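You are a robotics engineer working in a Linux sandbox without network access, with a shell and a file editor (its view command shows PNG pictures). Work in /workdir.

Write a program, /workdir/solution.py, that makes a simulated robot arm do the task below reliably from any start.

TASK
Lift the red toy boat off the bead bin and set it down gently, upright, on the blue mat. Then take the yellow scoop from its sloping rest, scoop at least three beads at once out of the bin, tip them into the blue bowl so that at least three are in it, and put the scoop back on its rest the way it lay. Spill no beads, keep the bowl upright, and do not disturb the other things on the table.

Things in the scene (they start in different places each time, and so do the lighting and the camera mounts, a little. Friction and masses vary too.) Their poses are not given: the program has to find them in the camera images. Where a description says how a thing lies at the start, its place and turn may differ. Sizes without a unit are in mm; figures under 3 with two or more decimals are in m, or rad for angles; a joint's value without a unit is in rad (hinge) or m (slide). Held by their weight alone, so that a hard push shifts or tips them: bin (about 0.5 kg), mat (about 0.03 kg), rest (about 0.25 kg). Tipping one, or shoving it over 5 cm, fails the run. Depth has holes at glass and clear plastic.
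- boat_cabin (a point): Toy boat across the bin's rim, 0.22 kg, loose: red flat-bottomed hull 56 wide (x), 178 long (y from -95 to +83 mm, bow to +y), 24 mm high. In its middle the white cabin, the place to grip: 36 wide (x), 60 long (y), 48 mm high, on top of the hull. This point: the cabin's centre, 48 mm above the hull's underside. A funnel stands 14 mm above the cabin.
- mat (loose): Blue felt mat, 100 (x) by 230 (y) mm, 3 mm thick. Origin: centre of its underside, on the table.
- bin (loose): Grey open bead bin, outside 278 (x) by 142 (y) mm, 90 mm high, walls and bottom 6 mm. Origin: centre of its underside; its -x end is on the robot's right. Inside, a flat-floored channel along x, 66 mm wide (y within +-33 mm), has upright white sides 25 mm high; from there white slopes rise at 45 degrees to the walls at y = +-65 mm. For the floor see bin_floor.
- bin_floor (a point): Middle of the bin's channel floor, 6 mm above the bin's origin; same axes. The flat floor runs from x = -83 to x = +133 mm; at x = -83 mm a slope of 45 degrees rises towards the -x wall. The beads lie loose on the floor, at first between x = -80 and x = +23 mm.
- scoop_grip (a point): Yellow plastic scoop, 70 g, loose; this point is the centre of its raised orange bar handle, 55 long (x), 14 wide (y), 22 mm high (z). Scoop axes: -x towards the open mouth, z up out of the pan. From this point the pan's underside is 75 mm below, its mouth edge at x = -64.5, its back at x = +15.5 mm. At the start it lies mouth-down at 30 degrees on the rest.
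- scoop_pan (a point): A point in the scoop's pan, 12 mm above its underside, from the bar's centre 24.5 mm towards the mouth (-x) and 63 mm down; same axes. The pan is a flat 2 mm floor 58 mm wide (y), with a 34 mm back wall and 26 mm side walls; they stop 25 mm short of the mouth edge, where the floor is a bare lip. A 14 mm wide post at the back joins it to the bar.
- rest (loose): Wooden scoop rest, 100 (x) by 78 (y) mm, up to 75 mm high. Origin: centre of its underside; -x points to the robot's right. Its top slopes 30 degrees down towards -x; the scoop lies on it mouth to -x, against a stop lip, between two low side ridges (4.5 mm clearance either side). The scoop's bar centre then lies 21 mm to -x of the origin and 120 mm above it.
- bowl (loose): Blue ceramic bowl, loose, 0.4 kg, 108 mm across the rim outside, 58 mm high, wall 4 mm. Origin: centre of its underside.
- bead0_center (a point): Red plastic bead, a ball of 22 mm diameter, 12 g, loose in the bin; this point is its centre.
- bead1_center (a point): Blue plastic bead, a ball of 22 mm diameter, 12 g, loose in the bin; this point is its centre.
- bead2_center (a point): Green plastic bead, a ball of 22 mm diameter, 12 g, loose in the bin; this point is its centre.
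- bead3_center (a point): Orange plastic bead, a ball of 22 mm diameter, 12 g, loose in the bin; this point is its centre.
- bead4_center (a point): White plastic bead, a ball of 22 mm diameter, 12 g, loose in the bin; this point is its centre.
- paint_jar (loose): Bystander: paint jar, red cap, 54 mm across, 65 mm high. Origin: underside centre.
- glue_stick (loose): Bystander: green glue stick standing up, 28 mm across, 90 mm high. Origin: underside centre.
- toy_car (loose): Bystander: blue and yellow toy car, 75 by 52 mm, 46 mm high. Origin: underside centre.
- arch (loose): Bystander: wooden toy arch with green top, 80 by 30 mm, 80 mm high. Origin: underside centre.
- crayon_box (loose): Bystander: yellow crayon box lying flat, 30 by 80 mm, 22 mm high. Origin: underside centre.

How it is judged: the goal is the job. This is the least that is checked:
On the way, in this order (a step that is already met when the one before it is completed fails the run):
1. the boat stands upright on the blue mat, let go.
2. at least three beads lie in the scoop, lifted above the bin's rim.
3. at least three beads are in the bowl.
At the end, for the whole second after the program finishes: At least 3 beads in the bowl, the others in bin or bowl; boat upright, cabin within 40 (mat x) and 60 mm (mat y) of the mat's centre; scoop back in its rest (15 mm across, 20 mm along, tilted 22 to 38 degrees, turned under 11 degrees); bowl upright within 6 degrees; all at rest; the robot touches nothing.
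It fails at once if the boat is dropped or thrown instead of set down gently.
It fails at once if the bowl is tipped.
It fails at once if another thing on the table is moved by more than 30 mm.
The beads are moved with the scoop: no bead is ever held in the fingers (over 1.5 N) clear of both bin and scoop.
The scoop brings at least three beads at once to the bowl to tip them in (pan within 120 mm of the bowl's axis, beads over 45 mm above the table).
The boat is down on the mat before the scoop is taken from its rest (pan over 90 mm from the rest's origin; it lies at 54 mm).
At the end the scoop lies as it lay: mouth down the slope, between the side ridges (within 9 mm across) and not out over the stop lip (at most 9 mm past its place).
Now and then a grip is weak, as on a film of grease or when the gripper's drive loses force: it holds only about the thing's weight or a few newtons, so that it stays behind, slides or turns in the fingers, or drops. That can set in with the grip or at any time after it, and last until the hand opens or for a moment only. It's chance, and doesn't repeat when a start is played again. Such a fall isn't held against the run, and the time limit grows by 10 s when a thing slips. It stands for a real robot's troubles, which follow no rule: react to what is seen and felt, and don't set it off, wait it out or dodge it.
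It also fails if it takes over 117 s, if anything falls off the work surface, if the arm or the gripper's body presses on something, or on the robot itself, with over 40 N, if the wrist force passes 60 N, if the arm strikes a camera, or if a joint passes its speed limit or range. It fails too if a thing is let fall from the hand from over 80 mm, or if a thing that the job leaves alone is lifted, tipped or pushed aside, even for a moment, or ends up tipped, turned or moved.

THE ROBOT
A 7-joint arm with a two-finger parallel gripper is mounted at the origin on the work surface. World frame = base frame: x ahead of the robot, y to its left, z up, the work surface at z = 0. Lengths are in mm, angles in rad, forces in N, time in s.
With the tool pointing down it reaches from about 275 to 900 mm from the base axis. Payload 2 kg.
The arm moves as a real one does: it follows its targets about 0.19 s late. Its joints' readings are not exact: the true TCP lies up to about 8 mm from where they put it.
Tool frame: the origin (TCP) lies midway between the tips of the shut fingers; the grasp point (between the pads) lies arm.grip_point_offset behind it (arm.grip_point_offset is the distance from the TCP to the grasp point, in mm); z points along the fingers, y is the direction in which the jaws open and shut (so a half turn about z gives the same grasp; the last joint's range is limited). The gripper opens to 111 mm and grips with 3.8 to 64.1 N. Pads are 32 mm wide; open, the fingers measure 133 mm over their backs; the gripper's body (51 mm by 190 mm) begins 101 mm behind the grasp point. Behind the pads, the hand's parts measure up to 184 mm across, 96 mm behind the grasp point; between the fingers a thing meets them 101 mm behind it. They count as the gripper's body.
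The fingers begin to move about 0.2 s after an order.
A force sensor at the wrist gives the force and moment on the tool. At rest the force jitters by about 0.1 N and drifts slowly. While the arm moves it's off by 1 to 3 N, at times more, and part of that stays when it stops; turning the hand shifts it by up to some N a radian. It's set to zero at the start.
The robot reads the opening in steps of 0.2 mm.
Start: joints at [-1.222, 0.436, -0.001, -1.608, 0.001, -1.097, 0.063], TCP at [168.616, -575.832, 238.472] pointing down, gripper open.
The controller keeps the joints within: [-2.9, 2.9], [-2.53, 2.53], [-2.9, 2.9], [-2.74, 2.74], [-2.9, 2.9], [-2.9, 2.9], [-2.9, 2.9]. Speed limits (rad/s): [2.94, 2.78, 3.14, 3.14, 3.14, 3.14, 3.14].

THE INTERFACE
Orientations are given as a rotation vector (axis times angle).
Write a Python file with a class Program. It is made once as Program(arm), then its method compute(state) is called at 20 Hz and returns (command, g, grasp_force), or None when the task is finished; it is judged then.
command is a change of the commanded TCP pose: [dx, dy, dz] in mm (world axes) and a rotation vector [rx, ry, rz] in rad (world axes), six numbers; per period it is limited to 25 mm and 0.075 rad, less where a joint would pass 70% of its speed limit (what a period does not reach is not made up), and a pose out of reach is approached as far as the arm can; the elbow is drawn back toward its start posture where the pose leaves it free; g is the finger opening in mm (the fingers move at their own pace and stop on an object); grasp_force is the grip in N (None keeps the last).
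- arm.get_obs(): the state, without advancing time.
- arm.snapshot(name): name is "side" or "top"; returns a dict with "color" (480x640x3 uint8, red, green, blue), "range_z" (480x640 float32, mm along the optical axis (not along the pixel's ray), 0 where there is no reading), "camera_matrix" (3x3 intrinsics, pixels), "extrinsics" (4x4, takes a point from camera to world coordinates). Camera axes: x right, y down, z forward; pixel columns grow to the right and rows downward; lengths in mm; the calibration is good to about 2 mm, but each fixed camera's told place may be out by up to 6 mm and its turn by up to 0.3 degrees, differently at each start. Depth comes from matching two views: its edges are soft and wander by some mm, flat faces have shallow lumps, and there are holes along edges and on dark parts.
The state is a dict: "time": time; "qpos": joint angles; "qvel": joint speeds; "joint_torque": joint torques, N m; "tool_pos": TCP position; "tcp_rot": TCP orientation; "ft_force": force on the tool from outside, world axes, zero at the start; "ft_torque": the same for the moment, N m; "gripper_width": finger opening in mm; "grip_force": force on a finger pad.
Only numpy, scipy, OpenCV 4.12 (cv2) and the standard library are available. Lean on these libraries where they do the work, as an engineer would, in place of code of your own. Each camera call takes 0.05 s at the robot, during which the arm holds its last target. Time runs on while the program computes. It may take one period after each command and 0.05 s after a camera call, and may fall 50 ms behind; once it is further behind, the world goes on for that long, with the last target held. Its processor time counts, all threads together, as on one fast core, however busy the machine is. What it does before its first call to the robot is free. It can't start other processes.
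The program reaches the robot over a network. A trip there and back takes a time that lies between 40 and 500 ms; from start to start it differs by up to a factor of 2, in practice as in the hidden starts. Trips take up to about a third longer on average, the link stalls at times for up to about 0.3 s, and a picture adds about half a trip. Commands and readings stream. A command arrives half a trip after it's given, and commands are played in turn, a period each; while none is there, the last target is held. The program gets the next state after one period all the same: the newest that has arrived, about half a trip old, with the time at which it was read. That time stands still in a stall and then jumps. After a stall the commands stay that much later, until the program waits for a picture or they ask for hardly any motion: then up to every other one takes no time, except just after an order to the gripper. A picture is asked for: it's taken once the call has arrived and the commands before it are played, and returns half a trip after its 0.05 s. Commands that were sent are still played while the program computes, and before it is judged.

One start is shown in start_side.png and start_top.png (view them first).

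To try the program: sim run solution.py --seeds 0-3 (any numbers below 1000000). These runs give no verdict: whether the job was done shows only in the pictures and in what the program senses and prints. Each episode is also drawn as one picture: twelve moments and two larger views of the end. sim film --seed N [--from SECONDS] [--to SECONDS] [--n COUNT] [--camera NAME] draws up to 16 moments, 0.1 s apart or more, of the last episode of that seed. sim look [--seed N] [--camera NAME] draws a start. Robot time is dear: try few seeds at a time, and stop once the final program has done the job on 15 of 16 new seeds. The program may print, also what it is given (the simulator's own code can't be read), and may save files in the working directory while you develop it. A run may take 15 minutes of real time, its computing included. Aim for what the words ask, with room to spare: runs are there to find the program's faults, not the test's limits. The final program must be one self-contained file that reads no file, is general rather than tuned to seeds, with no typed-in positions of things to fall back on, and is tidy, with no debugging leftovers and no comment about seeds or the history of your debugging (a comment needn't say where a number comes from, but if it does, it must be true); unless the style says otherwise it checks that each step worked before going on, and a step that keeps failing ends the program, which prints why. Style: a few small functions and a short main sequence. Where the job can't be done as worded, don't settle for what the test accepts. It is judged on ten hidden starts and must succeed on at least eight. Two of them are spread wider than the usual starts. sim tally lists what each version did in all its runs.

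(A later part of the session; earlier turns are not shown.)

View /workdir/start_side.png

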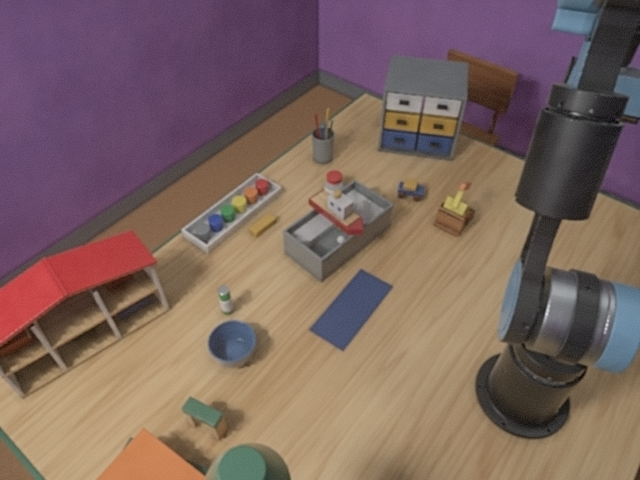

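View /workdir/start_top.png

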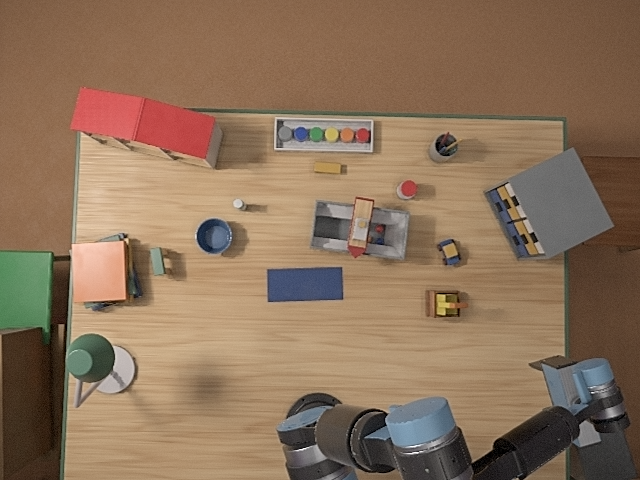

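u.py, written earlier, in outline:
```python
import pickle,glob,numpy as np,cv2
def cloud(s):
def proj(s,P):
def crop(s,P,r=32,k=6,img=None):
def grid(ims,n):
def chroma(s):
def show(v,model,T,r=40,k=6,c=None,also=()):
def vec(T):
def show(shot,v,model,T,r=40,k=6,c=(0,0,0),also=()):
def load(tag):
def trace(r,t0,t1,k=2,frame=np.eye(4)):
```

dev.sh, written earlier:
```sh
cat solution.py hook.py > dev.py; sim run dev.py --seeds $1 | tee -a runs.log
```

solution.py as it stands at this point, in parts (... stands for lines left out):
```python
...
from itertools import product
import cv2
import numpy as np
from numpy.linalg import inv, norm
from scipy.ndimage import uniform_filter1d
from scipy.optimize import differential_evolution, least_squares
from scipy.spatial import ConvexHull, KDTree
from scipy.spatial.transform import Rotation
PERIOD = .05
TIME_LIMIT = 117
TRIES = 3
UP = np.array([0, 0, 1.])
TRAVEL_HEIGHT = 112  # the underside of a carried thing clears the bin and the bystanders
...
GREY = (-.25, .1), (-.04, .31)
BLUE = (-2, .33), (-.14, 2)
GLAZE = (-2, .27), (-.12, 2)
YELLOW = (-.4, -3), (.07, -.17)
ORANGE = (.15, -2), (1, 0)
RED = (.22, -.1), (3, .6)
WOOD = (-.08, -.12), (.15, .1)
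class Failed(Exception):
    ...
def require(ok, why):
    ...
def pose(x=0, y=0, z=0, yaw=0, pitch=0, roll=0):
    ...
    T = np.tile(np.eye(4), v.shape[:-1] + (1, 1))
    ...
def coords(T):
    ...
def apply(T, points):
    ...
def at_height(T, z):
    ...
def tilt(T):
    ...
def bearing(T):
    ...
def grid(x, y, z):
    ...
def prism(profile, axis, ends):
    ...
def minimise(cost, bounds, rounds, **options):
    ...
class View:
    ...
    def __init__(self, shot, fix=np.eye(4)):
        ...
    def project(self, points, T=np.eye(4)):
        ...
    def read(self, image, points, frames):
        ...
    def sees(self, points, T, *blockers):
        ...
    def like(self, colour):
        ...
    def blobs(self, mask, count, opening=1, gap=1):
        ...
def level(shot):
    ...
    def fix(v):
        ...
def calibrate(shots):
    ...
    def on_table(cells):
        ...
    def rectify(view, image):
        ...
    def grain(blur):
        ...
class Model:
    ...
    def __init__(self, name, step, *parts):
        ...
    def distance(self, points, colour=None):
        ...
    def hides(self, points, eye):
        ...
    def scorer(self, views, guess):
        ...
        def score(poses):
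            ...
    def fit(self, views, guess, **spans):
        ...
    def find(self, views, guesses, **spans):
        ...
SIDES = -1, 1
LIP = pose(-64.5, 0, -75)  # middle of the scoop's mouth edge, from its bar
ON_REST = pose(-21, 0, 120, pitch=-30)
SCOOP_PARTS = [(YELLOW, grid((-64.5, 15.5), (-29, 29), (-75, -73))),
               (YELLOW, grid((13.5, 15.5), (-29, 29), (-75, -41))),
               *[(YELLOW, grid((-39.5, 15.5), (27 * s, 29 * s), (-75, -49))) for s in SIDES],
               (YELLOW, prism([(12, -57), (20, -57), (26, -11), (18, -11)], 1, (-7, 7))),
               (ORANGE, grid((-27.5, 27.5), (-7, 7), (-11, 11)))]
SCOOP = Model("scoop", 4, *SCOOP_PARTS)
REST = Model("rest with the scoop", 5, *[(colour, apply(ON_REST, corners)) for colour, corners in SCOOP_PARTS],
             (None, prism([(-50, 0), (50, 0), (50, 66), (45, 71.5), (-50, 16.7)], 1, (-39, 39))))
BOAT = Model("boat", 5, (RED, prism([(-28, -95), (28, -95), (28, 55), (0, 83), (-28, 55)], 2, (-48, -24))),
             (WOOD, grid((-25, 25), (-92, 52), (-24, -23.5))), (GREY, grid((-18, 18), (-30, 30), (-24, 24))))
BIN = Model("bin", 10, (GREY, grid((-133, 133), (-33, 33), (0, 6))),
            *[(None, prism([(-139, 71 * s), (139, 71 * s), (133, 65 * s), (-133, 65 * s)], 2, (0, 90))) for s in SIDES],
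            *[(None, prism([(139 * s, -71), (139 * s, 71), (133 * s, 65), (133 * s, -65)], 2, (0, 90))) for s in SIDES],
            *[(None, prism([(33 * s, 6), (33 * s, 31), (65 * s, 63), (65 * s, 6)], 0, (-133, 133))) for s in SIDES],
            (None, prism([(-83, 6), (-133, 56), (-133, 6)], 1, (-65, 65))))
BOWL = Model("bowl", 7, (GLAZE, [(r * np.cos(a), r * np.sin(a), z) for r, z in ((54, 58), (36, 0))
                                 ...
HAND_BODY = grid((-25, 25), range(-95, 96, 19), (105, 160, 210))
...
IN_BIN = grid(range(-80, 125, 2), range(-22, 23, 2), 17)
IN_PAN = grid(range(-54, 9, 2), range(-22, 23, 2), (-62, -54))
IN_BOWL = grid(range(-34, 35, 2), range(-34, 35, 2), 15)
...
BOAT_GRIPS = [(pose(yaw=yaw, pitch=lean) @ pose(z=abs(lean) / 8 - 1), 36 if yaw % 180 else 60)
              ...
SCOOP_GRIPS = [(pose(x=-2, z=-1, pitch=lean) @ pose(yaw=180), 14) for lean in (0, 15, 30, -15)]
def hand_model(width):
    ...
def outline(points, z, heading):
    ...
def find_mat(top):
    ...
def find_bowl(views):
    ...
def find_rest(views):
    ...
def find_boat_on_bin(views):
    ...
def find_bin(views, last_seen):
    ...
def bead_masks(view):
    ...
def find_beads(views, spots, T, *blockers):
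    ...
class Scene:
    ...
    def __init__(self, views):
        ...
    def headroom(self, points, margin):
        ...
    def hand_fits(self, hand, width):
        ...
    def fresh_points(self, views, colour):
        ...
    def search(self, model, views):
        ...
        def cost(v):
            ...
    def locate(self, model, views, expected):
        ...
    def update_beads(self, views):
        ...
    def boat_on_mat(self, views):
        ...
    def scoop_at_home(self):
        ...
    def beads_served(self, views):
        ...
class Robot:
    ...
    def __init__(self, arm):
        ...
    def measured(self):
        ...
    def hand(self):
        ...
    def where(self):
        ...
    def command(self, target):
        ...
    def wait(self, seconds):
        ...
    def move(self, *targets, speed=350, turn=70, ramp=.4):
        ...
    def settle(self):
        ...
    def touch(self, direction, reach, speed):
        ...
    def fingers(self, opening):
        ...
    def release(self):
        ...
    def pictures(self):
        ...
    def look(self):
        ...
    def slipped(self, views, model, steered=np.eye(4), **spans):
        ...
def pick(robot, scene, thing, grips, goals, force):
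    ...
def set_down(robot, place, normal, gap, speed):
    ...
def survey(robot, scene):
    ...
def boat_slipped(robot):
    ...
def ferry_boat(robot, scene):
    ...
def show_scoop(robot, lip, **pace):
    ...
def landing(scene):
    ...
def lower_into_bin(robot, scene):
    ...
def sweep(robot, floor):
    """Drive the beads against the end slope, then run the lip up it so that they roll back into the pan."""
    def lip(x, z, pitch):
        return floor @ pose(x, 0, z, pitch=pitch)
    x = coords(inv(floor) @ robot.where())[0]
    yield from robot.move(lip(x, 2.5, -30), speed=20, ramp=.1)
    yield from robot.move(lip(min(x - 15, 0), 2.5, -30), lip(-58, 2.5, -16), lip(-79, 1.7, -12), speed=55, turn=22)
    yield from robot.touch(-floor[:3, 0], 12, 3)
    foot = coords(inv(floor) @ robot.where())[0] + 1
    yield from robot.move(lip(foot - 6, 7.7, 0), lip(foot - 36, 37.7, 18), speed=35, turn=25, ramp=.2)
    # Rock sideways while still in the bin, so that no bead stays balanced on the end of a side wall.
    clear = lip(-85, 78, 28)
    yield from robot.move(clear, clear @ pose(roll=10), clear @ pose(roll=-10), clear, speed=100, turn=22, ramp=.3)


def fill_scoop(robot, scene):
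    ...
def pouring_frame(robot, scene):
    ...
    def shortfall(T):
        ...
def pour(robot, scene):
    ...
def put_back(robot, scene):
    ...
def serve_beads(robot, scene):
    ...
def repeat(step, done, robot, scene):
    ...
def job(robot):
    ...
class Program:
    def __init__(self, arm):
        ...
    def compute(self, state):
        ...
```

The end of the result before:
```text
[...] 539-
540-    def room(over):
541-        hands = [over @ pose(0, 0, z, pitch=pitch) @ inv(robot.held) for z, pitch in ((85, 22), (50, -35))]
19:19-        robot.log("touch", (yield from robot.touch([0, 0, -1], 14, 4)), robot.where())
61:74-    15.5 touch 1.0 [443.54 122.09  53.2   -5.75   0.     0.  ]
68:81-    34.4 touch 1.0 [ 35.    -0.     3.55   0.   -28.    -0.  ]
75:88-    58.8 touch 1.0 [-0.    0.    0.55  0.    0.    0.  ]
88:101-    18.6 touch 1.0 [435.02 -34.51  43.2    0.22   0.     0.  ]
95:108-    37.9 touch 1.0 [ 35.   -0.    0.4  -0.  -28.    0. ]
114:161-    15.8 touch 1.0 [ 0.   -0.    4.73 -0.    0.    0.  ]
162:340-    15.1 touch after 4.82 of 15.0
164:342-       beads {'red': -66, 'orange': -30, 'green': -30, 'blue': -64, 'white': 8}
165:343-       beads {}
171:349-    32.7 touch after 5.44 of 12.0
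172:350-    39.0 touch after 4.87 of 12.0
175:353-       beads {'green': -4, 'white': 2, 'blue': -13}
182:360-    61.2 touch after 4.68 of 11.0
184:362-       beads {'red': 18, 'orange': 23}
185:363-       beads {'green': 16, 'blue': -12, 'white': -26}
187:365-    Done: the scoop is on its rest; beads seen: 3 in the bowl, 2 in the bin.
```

```bash
cd /workdir && sim film --seed 0 --from 40.4 --to 42.8 --n 4 --camera top; python -c "
import cv2,glob,os
f=max(glob.glob('pics/part*'),key=os.path.getmtime);print(f,cv2.imread(f).shape)"; sim look --camera xx --seed 0
```

```text
picture: /workdir/pics/part_4_0.png
pics/part_4_0.png (900, 1200, 3)
refused: cameras: side, top
```

```bash
cd /workdir && cat > fz.py <<'E'
# fz.py seed t0 t1 cam u v r : zoomed film; (u,v) in 640x480 px
import sys,subprocess,cv2,numpy as np
seed,t0,t1,cam,u,v,r=sys.argv[1:8];t0,t1=float(t0),float(t1);u,v,r=[int(int(a)*600/640) for a in (u,v,r)]
ts=np.linspace(t0,t1,int(sys.argv[8]) if len(sys.argv)>8 else 12);ims=[]
for i in range(0,len(ts),4):
    o=subprocess.run(f'sim film --seed {seed} --from {ts[i]:.2f} --to {ts[i+3]:.2f} --n 4 --camera {cam}',shell=True,capture_output=True,text=True).stdout
    im=cv2.imread(o.split()[-1])
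    for k in range(4):
        f=im[k//2*450:k//2*450+450,k%2*600:k%2*600+600]
        c=cv2.resize(f[v-r:v+r,u-r:u+r],(380,380),interpolation=cv2.INTER_CUBIC);cv2.putText(c,f'{ts[i+k]:.1f}',(5,20),0,.7,(0,255,255),2);ims.append(c)
cv2.imwrite('v.png',np.vstack([np.hstack(ims[i:i+4]) for i in range(0,len(ims),4)]))
E
time python fz.py 0 39.2 43.6 top 335 212 45
```

View /workdir/v.png

```text

real	0m4.972s
user	0m0.768s
sys	0m0.090s
```

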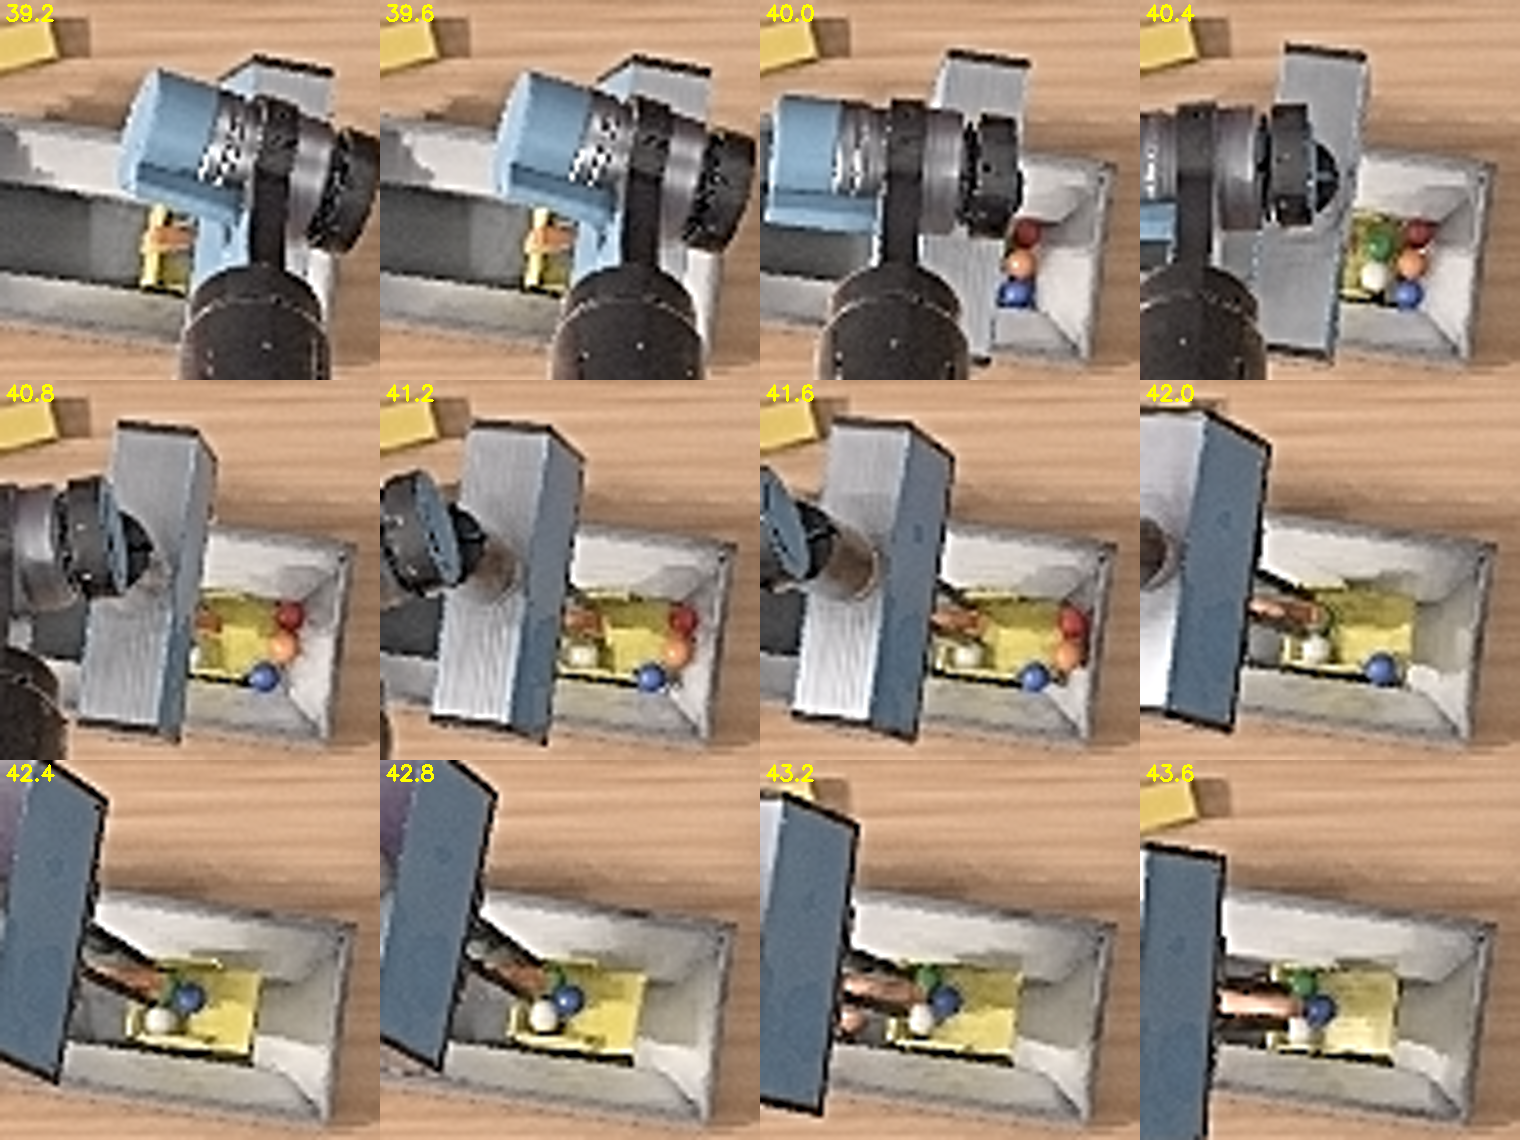

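```bash
cd /workdir && python fz.py 1 35.6 42.2 top 318 215 50
```

View /workdir/v.png

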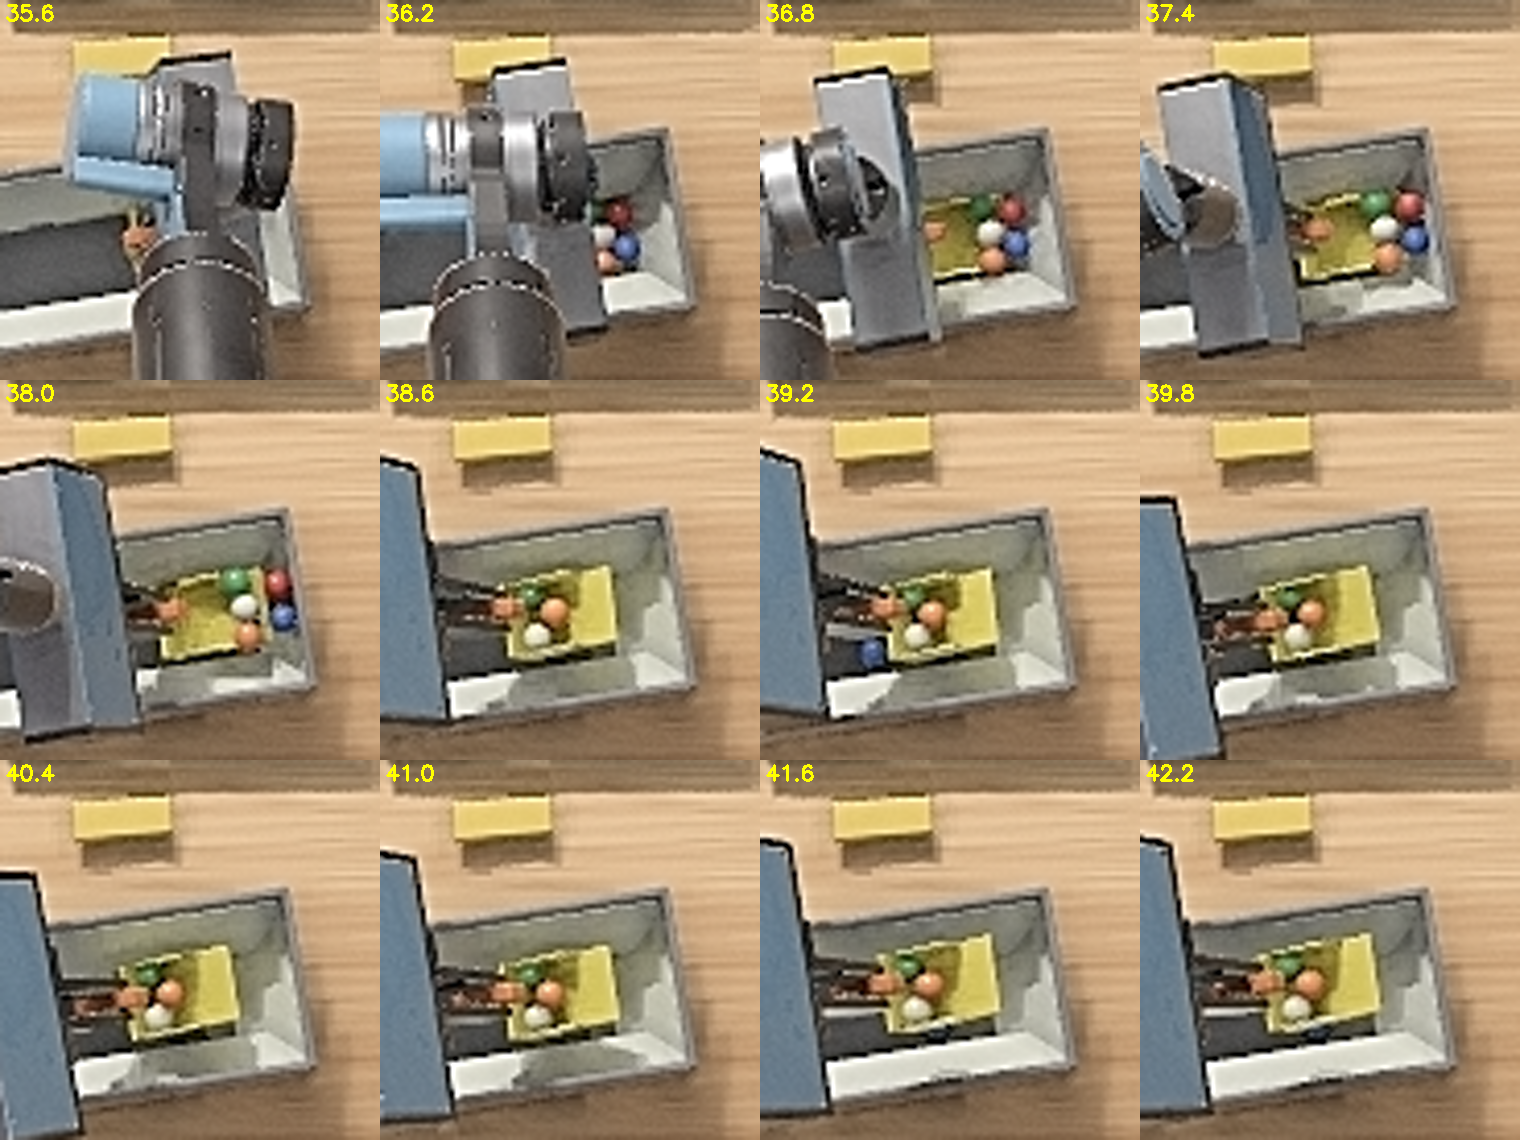

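```bash
cd /workdir && python - <<'E'
s=open('solution.py').read()
s=s.replace('''    """Drive the beads against the end slope, then run the lip up it so that they roll back into the pan."""''','''    """Drive the beads along the floor and up the end slope, until the end wall pushes the last of them aboard."""''')
s=s.replace('''    foot = coords(inv(floor) @ robot.where())[0] + 1
    yield from robot.move(lip(foot - 6, 7.7, 0), lip(foot - 36, 37.7, 18), speed=35, turn=25, ramp=.2)
''','''    foot = coords(inv(floor) @ robot.where())[0]
    yield from robot.move(lip(foot - 3, 8, 0), lip(foot - 30, 36, 14), lip(foot - 43, 50, 20), lip(foot - 43, 62, 28),
                          speed=35, turn=25, ramp=.2)
''')
open('solution.py','w').write(s)
E
bash dev.sh 0-1
```

```text
seed 0: ran (68.11 s, 2.22 s of it while the program computed)
  peaks (forces smoothed over 0.04 s; joint_speed as a share of its limit): {'wrist_N': 18.88, 'joint_speed': 0.41}
  printed:
    rec 31203
    0.0 found bowl [ 449.91 -292.15    0.      0.      0.      0.  ]
    0.0 found boat [631.71   1.07 138.    86.27   0.     0.  ]
    0.0 found rest with the scoop [586.72 390.22   0.    83.9    0.     0.  ]
    4.8 hand [7.31 4.23 1.43] 0.53
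    8.4 hand [6.48 4.59 2.08] 0.52
    8.4 boat [ 0.46 -1.04  0.24  0.    0.    0.01] 0.84 0.0
    12.1 hand [6.98 6.54 2.18] 0.56
    12.1 boat [-2.18  4.88  5.44  0.    0.    1.15] 0.82 0.02
    15.3 touch after 5.17 of 15.0
    18.7 found bin [632.64 -17.22   0.75  81.79   0.     0.  ]
       beads {'red': -66, 'orange': -30, 'green': -30, 'blue': -63, 'white': 8}
       beads {}
    18.7 boat [-1.16  3.12  2.42  0.85 -1.27  1.14] 0.85 0.01
    The boat is on the mat.
    21.9 hand [6.95 7.36 1.27] 0.59
    27.5 hand [8.15 4.73 1.47] 0.62
    27.5 scoop [-3.07  0.    0.91  0.   -3.02  0.  ] 0.82 0.01
    33.1 touch after 5.16 of 12.0
    39.1 touch after 4.75 of 12.0
    46.1 hand [ 6.6   4.15 -1.07] 0.61
    46.1 scoop [-0.85  0.    4.19 -0.   -0.08  0.  ] 0.72 0.01
       beads {'red': -16, 'white': 4, 'orange': -14, 'green': 2}
    Beads in the scoop: 4.
    46.1 pour [ 449.91 -292.15    0.     90.      0.      0.  ]
    49.1 hand [8.53 4.09 2.18] 0.59
    49.1 scoop [-7.78  0.   -4.11 -0.   -5.01  0.  ] 0.75 0.02
    57.8 hand [6.42 7.16 0.65] 0.6
    57.8 scoop [-1.57  0.   -0.52  0.   -2.62 -0.  ] 0.82 0.02
    62.0 touch after 5.03 of 11.0
    65.6 found bin [631.76 -21.07   0.46  81.96   0.     0.  ]
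       beads {'blue': 120}
       beads {'red': 18, 'orange': -8, 'green': -8, 'blue': 19, 'white': -23}
    65.6 scoop [-1.71 -0.14  0.11  0.71 -2.2  -0.65] 0.85 0.01
    Done: the scoop is on its rest; beads seen: 5 in the bowl, 1 in the bin.
seed 1: ran (66.93 s, 1.86 s of it while the program computed)
  peaks (forces smoothed over 0.04 s; joint_speed as a share of its limit): {'wrist_N': 21.55, 'joint_speed': 0.39}
  printed:
    rec 31201
    0.0 found bowl [455.1  365.81   0.     0.     0.     0.  ]
    0.0 found boat [615.9   50.05 138.    94.69   0.     0.  ]
    0.0 found rest with the scoop [ 459.89 -257.05    0.     90.83    0.      0.  ]
    4.8 hand [-2.12  5.91 -2.7 ] 0.56
    8.4 hand [-2.2   5.91 -2.21] 0.56
    8.4 boat [-0.35 -0.88 -1.42  0.    0.   -0.32] 0.81 0.0
    11.9 hand [-1.67  6.8  -1.93] 0.58
    11.9 boat [ 3.18  0.12 -2.73 -0.    0.    0.37] 0.87 0.03
    15.1 touch after 5.15 of 15.0
    18.5 found bin [611.6   62.04  -0.56  97.69   0.     0.  ]
       beads {'red': -62, 'orange': -28, 'green': -34, 'blue': -66, 'white': 4}
       beads {}
    18.5 boat [ 3.03  1.41 -0.01  0.01 -0.24 -1.38] 0.86 0.03
    The boat is on the mat.
    21.4 hand [-0.81  3.56 -2.14] 0.63
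    27.2 hand [-0.93  6.81 -0.18] 0.6
    27.2 scoop [-7.17  0.   -2.41 -0.   -4.44 -0.  ] 0.79 0.02
    31.8 touch after 3.88 of 12.0
    37.7 touch after 5.7 of 12.0
    44.8 hand [-1.44  7.03 -0.94] 0.6
    44.8 scoop [-1.73  0.    0.93  0.   -2.25 -0.  ] 0.72 0.0
       beads {'red': -20, 'orange': -17, 'green': 0, 'blue': -34, 'white': 0}
    Beads in the scoop: 5.
    44.8 pour [455.1  365.81   0.   109.4    0.     0.  ]
    48.6 hand [-5.78  6.95 -2.04] 0.63
    48.6 scoop [-2.76  0.    4.94  0.   14.11  0.  ] 0.79 0.02
    57.2 hand [ 0.15  4.07 -0.89] 0.63
    57.2 scoop [-2.72  0.   -0.02  0.   -2.7  -0.  ] 0.81 0.0
    61.1 touch after 3.83 of 11.0
    64.6 found bin [612.78  57.34  -0.67  98.06   0.     0.  ]
       beads {}
       beads {'red': 28, 'orange': -10, 'green': 28, 'blue': 10, 'white': 6}
    64.6 scoop [-3.32 -0.28 -1.2   0.28 -2.3   0.17] 0.85 0.0
    Done: the scoop is on its rest; beads seen: 5 in the bowl, 0 in the bin.
seed 0 drawn, picture: /workdir/pics/film_34_0.png
seed 1 drawn, picture: /workdir/pics/film_34_1.png
2 run
```

```bash
cd /workdir && python -c "
from u import *
events(31203,3);events(31201,3)
r=load(31201)
import solution as S
trace(r,35,42,3,S.pose(611.6,62.04,5.4,97.69))
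"; cat lk.py last.py; python last.py 31203 31201
```

View /workdir/v.png

```text
  31203 2.0-2.9 [-4.4 -0.5  0.5] [ 384. -307.  233.  -41.    0.    0.]
  31203 3.4-3.8 [-2.8 -0.6 -2.7] [614. -21. 211.  -6.   0.   0.]
  31203 4.0-4.3 [-0.7 -3.2 -0.4] [632.   1. 197.  -4.   0.   0.]
  31203 6.9-8.2 [-1.1 -3.4  2.4] [632.   1. 137.  -4.   0.   0.]
  31203 9.7-11.7 [ 0.2 -0.4 -4.9] [444. 122.  79.  -6.   0.   0.]
  31203 15.2-15.9 [-3.   1.9 19.1] [444. 122.  53. -96.   0.   0.]
  31203 17.3-18.1 [ 2.8  1.8 -1.7] [356. 142. 294. -92.   0.   0.]
  31203 20.5-21.4 [-2.3 -0.6 -2.8] [567. 328. 206. -96.  28.   0.]
  31203 24.3-24.9 [ 0.3 -1.   4.4] [583. 351.  28.  84. -30.   0.]
  31203 26.6-26.9 [-2.8 -0.8 -0.9] [640.  32. 113.  82. -30.   0.]
  31203 32.9-34.0 [-1.3 -1.1 12.4] [639.  28.   9.  82. -30.   0.]
  31203 42.6-43.0 [ 2.1  0.7 -2.4] [ 621. -101.   85.   82.   28.    7.]
  31203 45.2-45.6 [ 0.7 -0.3 -3. ] [ 621. -101.  148.   82.   28.   -0.]
  31203 47.6-48.6 [ 2.5  2.5 -3.1] [ 513. -225.  144.   87.   24.    0.]
  31203 54.8-55.5 [-4.1 -1.5 -1.1] [492. -88. 112.  88. -32.   0.]
  31203 56.1-56.8 [ 2.4  2.9 -0.2] [583. 353. 108.  84. -30.   0.]
  31203 61.8-62.7 [-4.1 -5.2 12.8] [585. 372. 119. -96.  30.  -0.]
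  31203 64.3-64.7 [1.9 1.9 1.5] [378. 194. 300. -91.   7.  -0.]
  31201 1.7-2.5 [-0.8  0.2  3.5] [ 260. -447.  242.  -58.    0.    0.]
  31201 3.0-4.2 [ 2.1 -0.  -3.6] [535. -64. 221. -10.   0.   0.]
  31201 6.9-7.7 [-1.7  0.8  3.9] [616.  50. 147.  95.   0.   0.]
  31201 7.9-8.2 [-0.5  1.9 -2.5] [616.  50. 160.  95.   0.   0.]
  31201 9.5-11.0 [ 1.9 -1.6 -2.7] [456. -25. 159.  11.   0.   0.]
  31201 11.2-11.9 [ 0.7  0.5 -3.6] [435. -35.  79.   0.   0.   0.]
  31201 15.1-15.8 [-3.2  4.1 23.1] [435. -35.  53. -90.   0.   0.]
  31201 17.1-17.9 [-0.2  3.8  0.4] [ 328. -142.  314.  -90.    0.    0.]
  31201 19.9-21.1 [0.3 3.4 1.5] [ 449. -297.  208.  -89.   28.   -0.]
  31201 23.6-23.9 [-3.8  2.5  2.7] [ 460. -279.  118.  -89.   30.   -0.]
  31201 24.6-25.0 [ 1.4  1.  -3.6] [ 460. -296.  110.   91.  -30.    0.]
  31201 25.3-25.9 [ 0.2 -3.1 -2.5] [541. -68. 112.  95. -30.  -0.]
  31201 26.1-26.7 [-1.3 -0.1 -3.1] [605. 112. 111.  98. -30.  -0.]
  31201 31.7-32.5 [-0.3 -1.2  9.3] [605. 109.   9.  98. -30.  -0.]
  31201 37.8-38.3 [-0.5  3.2  0.1] [623. -24.  11.  98.  -7.   0.]
  31201 46.5-47.2 [-2.3  2.5  0.2] [522. 209. 144. 105.  24.  -0.]
  31201 53.9-54.3 [-0.5 -1.8 -2.7] [456. 296. 112. 107. -33.   0.]
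  31201 54.7-56.4 [ 0.7 -3.  -1. ] [ 460. -299.   99.   91.  -30.    0.]
  31201 61.0-61.8 [-0.3 -2.3  6.8] [ 460. -276.  120.  -89.   30.    0.]
  31201 63.2-64.3 [-2.1 -2.3  1.7] [ 328. -158.  315.  -90.    2.   -0.]
35.12 [-79.     0.01   2.87  -0.   -12.     0.  ] [ 0.39  0.24 -0.8 ] [-0.25 -0.03 -0.  ] 13.9 45.0
35.27 [-79.     0.01   2.87  -0.   -12.     0.  ] [-0.2   0.28 -1.05] [-0.24 -0.03  0.  ] 13.9 45.0
35.43 [-79.15   0.01   2.87  -0.   -12.     0.  ] [-0.27  0.48 -0.7 ] [-0.19 -0.   -0.01] 13.9 45.0
35.58 [-79.6    0.01   2.87  -0.   -12.     0.  ] [-0.29  0.39 -0.9 ] [-0.18  0.   -0.01] 13.9 45.0
35.72 [-80.05   0.01   2.87  -0.   -12.     0.  ] [-0.34  0.24 -0.65] [-0.21  0.   -0.01] 13.9 45.0
35.89 [-80.5    0.01   2.87  -0.   -12.     0.  ] [-0.59  0.36 -0.65] [-0.19  0.   -0.  ] 13.9 45.0
36.04 [-80.95   0.01   2.87  -0.   -12.     0.  ] [-0.56  0.53 -0.86] [-0.16  0.04 -0.  ] 13.9 45.0
36.18 [-81.4    0.01   2.87  -0.   -12.     0.  ] [-0.61  0.52 -0.48] [-0.16  0.05 -0.01] 13.9 45.0
36.33 [-81.85   0.01   2.87  -0.   -12.     0.  ] [-0.45  0.17 -0.99] [-0.16  0.03 -0.  ] 13.9 45.0
36.49 [-82.3    0.01   2.87  -0.   -12.     0.  ] [-0.37  0.4  -0.86] [-0.15  0.06  0.  ] 13.9 45.0
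36.64 [-82.75   0.01   2.87  -0.   -12.     0.  ] [-0.35  0.5  -1.11] [-0.09  0.07  0.01] 13.9 45.0
36.77 [-83.2    0.01   2.87  -0.   -12.     0.  ] [ 0.1   0.74 -1.03] [-0.08 -0.01  0.01] 13.9 45.0
36.93 [-83.65   0.01   2.87  -0.   -12.     0.  ] [-0.18  0.74 -0.85] [-0.1  -0.02  0.  ] 13.9 45.0
37.08 [-84.1    0.01   2.87  -0.   -12.     0.  ] [-0.    0.35 -0.58] [-0.12 -0.01  0.  ] 13.9 45.0
37.23 [-84.55   0.01   2.87  -0.   -12.     0.  ] [ 0.03  0.58 -0.71] [-0.07 -0.05  0.  ] 13.9 45.0
37.38 [-85.     0.01   2.87  -0.   -12.     0.  ] [ 0.41  1.08 -1.02] [-0.05 -0.06 -0.01] 13.9 45.0
37.54 [-85.45   0.01   2.87  -0.   -12.     0.  ] [ 0.03  1.11 -0.91] [ 0.04  0.   -0.02] 13.9 45.0
37.69 [-85.9    0.01   2.87  -0.   -12.     0.  ] [-0.09  1.69 -0.5 ] [ 0.27  0.08 -0.01] 13.9 45.0
37.81 [-86.26   0.01   3.62  -0.   -10.56   0.  ] [-0.33  2.68  0.14] [ 0.48  0.15 -0.02] 13.9 45.0
37.98 [-87.1    0.01   5.39  -0.    -7.2    0.  ] [-0.53  3.18  0.13] [ 0.58  0.13 -0.01] 13.9 45.0
38.14 [-88.     0.01   7.28  -0.    -3.6    0.  ] [-1.2   2.77  0.88] [0.62 0.23 0.  ] 13.9 45.0
38.25 [-89.43   0.01   9.52  -0.    -0.35   0.  ] [ 0.91  1.87 -0.28] [0.48 0.02 0.  ] 13.9 45.0
38.44 [-92.43   0.01  12.82  -0.     1.83   0.  ] [-0.38  2.03 -0.64] [-0.1  0.   0. ] 13.9 45.0
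38.59 [-95.95   0.01  16.47  -0.     3.65   0.  ] [ 0.86  0.48 -1.28] [ 0.03 -0.    0.  ] 13.9 45.0
38.73 [-99.47   0.01  20.12  -0.     5.48   0.  ] [-0.1   0.58 -0.79] [0.08 0.02 0.  ] 13.9 45.0
38.89 [-102.99    0.01   23.77   -0.      7.3     0.  ] [-0.37  0.14 -1.96] [ 0.13 -0.01  0.01] 13.9 45.0
38.92 [-106.51    0.01   27.43   -0.      9.13    0.  ] [-0.31  0.44 -1.37] [ 0.17 -0.02  0.01] 13.9 45.0
39.18 [-110.04    0.01   31.08   -0.     10.96    0.  ] [ 0.14  0.74 -0.39] [ 0.19  0.03 -0.  ] 13.9 45.0
39.33 [-113.56    0.01   34.73   -0.     12.78    0.  ] [-0.38  1.17 -1.2 ] [0.24 0.04 0.01] 13.9 45.0
39.48 [-117.09    0.01   38.45   -0.     14.53    0.  ] [-0.32  0.67 -1.15] [ 0.19  0.04 -0.01] 13.9 45.0
39.62 [-120.63    0.01   42.26   -0.     16.18   -0.  ] [ 0.55 -0.44 -1.13] [ 0.22  0.04 -0.01] 13.9 45.0
39.77 [-124.18    0.01   46.07   -0.     17.82   -0.  ] [ 0.24  0.9  -0.6 ] [0.41 0.07 0.02] 13.9 45.0
39.85 [-127.49    0.01   49.98   -0.     19.57   -0.  ] [-0.76  0.42 -1.07] [ 0.33  0.05 -0.  ] 13.9 45.0
40.08 [-128.9     0.01   54.59   -0.     22.29    0.  ] [-0.69  0.01 -1.37] [0.37 0.07 0.  ] 13.9 45.0
40.22 [-128.9     0.01   59.74   -0.     25.71   -0.  ] [-0.09  1.45 -1.04] [ 0.42  0.07 -0.  ] 13.9 45.0
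40.37 [-128.9     0.01   62.82   -0.     27.77   -0.  ] [-0.19  0.01 -1.03] [ 0.47  0.07 -0.  ] 13.9 45.0
40.53 [-127.02    0.01   63.85   -0.     28.     -0.  ] [-0.12  0.3  -1.2 ] [0.46 0.06 0.  ] 13.9 45.0
40.69 [-119.5     0.01   66.59   -0.     28.     -0.  ] [-0.56 -0.25 -1.49] [ 0.51  0.07 -0.  ] 13.9 45.0
40.83 [-106.95    0.01   71.17   -0.     28.     -0.  ] [ 0.44  1.08 -0.75] [0.62 0.08 0.  ] 13.9 45.0
40.99 [-94.41   0.01  75.74  -0.    28.     0.14] [ 0.15  0.66 -0.6 ] [ 0.69  0.11 -0.  ] 13.9 45.0
41.12 [-86.89   0.01  78.48  -0.    28.     1.43] [ 0.59  0.34 -0.59] [0.65 0.1  0.  ] 13.9 45.0
41.28 [-85.     0.01  79.17  -0.    28.     4.  ] [ 1.01  0.28 -0.29] [ 0.61  0.1  -0.  ] 13.9 45.0
41.43 [-85.     0.01  79.17  -0.    28.     7.  ] [-0.49  0.33  0.22] [ 0.68  0.1  -0.  ] 13.9 45.0
41.58 [-85.     0.01  79.17  -0.    28.     8.24] [-0.65 -0.56 -0.32] [ 0.69  0.11 -0.01] 13.9 45.0
41.73 [-85.     0.01  79.17  -0.    28.     6.84] [-0.91  1.28 -0.19] [ 0.69  0.08 -0.01] 13.9 45.0
41.88 [-85.     0.01  79.17  -0.    28.     3.68] [ 0.12 -0.27 -0.56] [ 0.69  0.01 -0.01] 13.9 45.0
import sys
from u import *
import solution as S
# lk.py tags looks : crops around the held thing, with the model as believed after that look
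tags=sys.argv[1].split(',');ks=[int(k) for k in sys.argv[2].split(',')];ims=[]
for t in tags:
    r=load(t)
    for k in ks:
        if k>=len(r['looks']): continue
        sh,V=r['looks'][k];T=S.pose(*sh[0]['error'])@sh[0]['goal']
        ims+=[show(s,v,None,T,40,4,(0,0,-45)) for s,v in zip(sh,V)]
cv2.imwrite('v.png',grid(ims,int(sys.argv[3]) if len(sys.argv)>3 else 6))
import sys
from u import *
ims=[]
for t in sys.argv[1].split(','):
    sh=pickle.load(open(f'data/r{t}.pkl','rb'))['shots'][-2:]
    ims+=[cv2.resize(sh[0]['color'][150:330,160:500,::-1],None,fx=2.6,fy=2.6,interpolation=2),cv2.resize(sh[1]['color'][170:410,170:520,::-1],(682,468),interpolation=2)]
cv2.imwrite('v.png',np.vstack([np.hstack(ims[i:i+2]) for i in range(0,len(ims),2)]))
```

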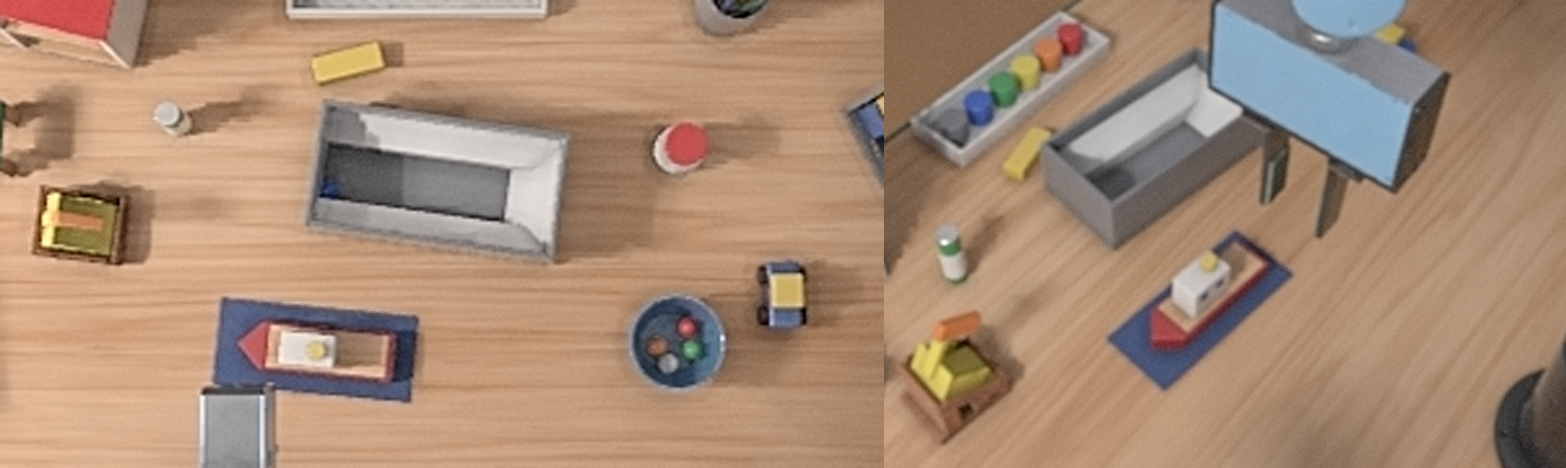

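```bash
cd /workdir && ls -la data/r*.pkl; cat > b3.py <<'E'
from u import *
import solution as S
from numpy.linalg import inv
for tag in (31203,31201):
    r=load(tag)
    for k,(sh,V) in enumerate(r['looks']):
        s=sh[0];w=s['state']['gripper_width']
        if not 12<w<16: continue
        H=S.pose(*s['error'])@s['goal'];m=S.hand_model(w);H,_=m.fit(V,H,x=14,y=14,z=14)
        T=H@s['held']@inv(S.LIP)
        for v in V:
            v.blockers.append((m,H))
            p=np.array(S.SCOOP.faces[S.YELLOW]);p=p[v.sees(p,T,(S.SCOOP,T))]
            if not len(p): print(tag,k,'none');continue
            y=v.read(np.float32(v.like(S.YELLOW)),p,T[None])[0]>.6
            u,vv,z=v.project(p,T);d=v.depth[np.int32(vv+.5),np.int32(u+.5)]
            e=(d-z)[y&(d>0)]
            print(tag,k,len(p),y.sum(),len(e),np.percentile(e,[10,25,50,75,90]) if len(e) else '')
r=load(31203);sh,V=r['looks'][-1];v=V[0];B=S.pose(449.91,-292.15)
u,w,_=np.round(np.ravel(v.project([[0,0,15]],B))).astype(int)
m=S.bead_masks(v)['blue'];print(v.tint[w-14:w+14,u-14:u+14][m[w-14:w+14,u-14:u+14]])
r=load(31201);sh,V=r['looks'][-1];v=V[0];B=S.pose(455.1,365.81)
u,w,_=np.round(np.ravel(v.project([[0,0,15]],B))).astype(int)
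m=S.bead_masks(v)['blue'];print(v.tint[w-14:w+14,u-14:u+14][m[w-14:w+14,u-14:u+14]][::2])
E
python b3.py
```

```text
-rw-r--r-- 1 agent agent 48056061 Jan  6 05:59 data/r10171.pkl
-rw-r--r-- 1 agent agent 48115840 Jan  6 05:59 data/r10173.pkl
-rw-r--r-- 1 agent agent 48057451 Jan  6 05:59 data/r10174.pkl
-rw-r--r-- 1 agent agent 48158416 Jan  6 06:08 data/r15323.pkl
-rw-r--r-- 1 agent agent 48132701 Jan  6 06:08 data/r15324.pkl
-rw-r--r-- 1 agent agent 48177885 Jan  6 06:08 data/r15325.pkl
-rw-r--r-- 1 agent agent 26159111 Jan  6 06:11 data/r20290.pkl
-rw-r--r-- 1 agent agent 26114622 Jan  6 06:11 data/r20293.pkl
-rw-r--r-- 1 agent agent 26177876 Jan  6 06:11 data/r20295.pkl
-rw-r--r-- 1 agent agent 26127827 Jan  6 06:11 data/r20301.pkl
-rw-r--r-- 1 agent agent 48115100 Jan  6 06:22 data/r31201.pkl
-rw-r--r-- 1 agent agent 48121355 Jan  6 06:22 data/r31203.pkl
-rw-r--r-- 1 agent agent 13165379 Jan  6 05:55 data/r5964.pkl
-rw-r--r-- 1 agent agent 13161209 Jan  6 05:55 data/r5965.pkl
-rw-r--r-- 1 agent agent 34739583 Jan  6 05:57 data/r8864.pkl
31203 6 204 99 73 [-14.94  -3.29   8.92  16.34  26.73]
31203 6 188 137 96 [-5.   -2.78  2.37  8.14 17.28]
31203 7 294 92 82 [-8.43 -1.87  2.89  7.78 28.38]
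31203 7 225 101 84 [-21.78 -10.91   1.3    8.67  24.01]
31203 8 285 82 72 [ 1.58  5.2  11.38 15.56 26.16]
31203 8 207 114 89 [-14.24  -6.9   -3.17   5.05  15.18]
31203 9 112 0 0 
31203 9 227 223 203 [-10.38  -4.7    0.74   9.22  17.36]
31201 6 206 91 77 [-13.86  -2.55   8.05  15.26  21.17]
31201 6 177 116 103 [-4.91 -2.33  4.29 15.85 34.32]
31201 7 296 76 73 [-0.62  2.05  9.41 15.8  24.29]
31201 7 124 12 9 [ 4.05 10.19 12.69 15.94 18.55]
31201 8 315 100 86 [-13.74  -0.96   4.37  17.7   23.52]
31201 8 23 12 0 
31201 9 254 205 168 [-10.5   -1.91  19.31  37.12  50.55]
31201 9 158 131 107 [-5.63 -1.42  8.06 21.69 46.05]
[[-0.26  0.5 ]
 [-0.23  0.5 ]
 [-0.27  0.49]
 [-0.18  0.41]
 [-0.01  0.49]
 [ 0.15  0.55]
 [ 0.09  0.5 ]
 [-0.03  0.45]
 [-0.15  0.4 ]
 [ 0.05  0.42]
 [ 0.41  0.43]
 [ 0.15  0.43]
 [-0.07  0.46]
 [ 0.41  0.45]
 [ 0.08  0.46]
 [-0.18  0.5 ]
 [ 0.48  0.4 ]
 [ 0.16  0.44]
 [-0.14  0.47]
 [ 0.24  0.48]
 [-0.12  0.49]
 [ 0.14  0.46]
 [-0.18  0.48]]
[[-0.2   0.45]
 [-0.09  0.46]
 [ 0.07  0.48]
 [ 0.23  0.51]
 [ 0.19  0.49]
 [-0.07  0.45]
 [-0.13  0.49]
 [ 0.04  0.44]
 [ 0.33  0.49]
 [ 0.26  0.42]
 [ 0.14  0.49]
 [-0.2   0.49]
 [ 0.14  0.49]
 [ 0.48  0.47]
 [ 0.49  0.4 ]
 [-0.03  0.53]
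 [ 0.3   0.42]
 [-0.02  0.52]
 [ 0.41  0.42]
 [-0.07  0.48]
 [ 0.38  0.41]
 [-0.06  0.57]
 [-0.18  0.45]
 [ 0.24  0.46]
 [ 0.45  0.41]
 [ 0.04  0.49]
 [ 0.28  0.49]
 [ 0.39  0.56]
 [-0.24  0.47]
 [ 0.03  0.69]
 [ 0.21  0.8 ]
 [-0.04  0.61]
 [-0.35  0.6 ]
 [-0.24  0.7 ]
 [-0.16  0.85]
 [-0.24  0.6 ]
 [-0.45  0.67]
 [-0.31  0.59]
 [-0.25  0.51]
 [-0.29  0.57]
 [-0.4   0.62]
 [-0.37  0.64]
 [-0.31  0.58]
 [-0.3   0.58]
 [-0.28  0.58]
 [-0.43  0.67]
 [-0.35  0.6 ]
 [-0.33  0.63]
 [-0.22  0.59]
 [ 0.22  0.51]
 [-0.41  0.65]
 [-0.37  0.64]
 [-0.25  0.65]
 [-0.45  0.69]
 [-0.4   0.74]
 [-0.11  0.77]
 [-0.45  0.65]
 [-0.39  0.68]
 [ 0.1   0.72]
 [-0.22  0.53]
 [-0.21  0.44]
 [-0.2   0.41]]
```

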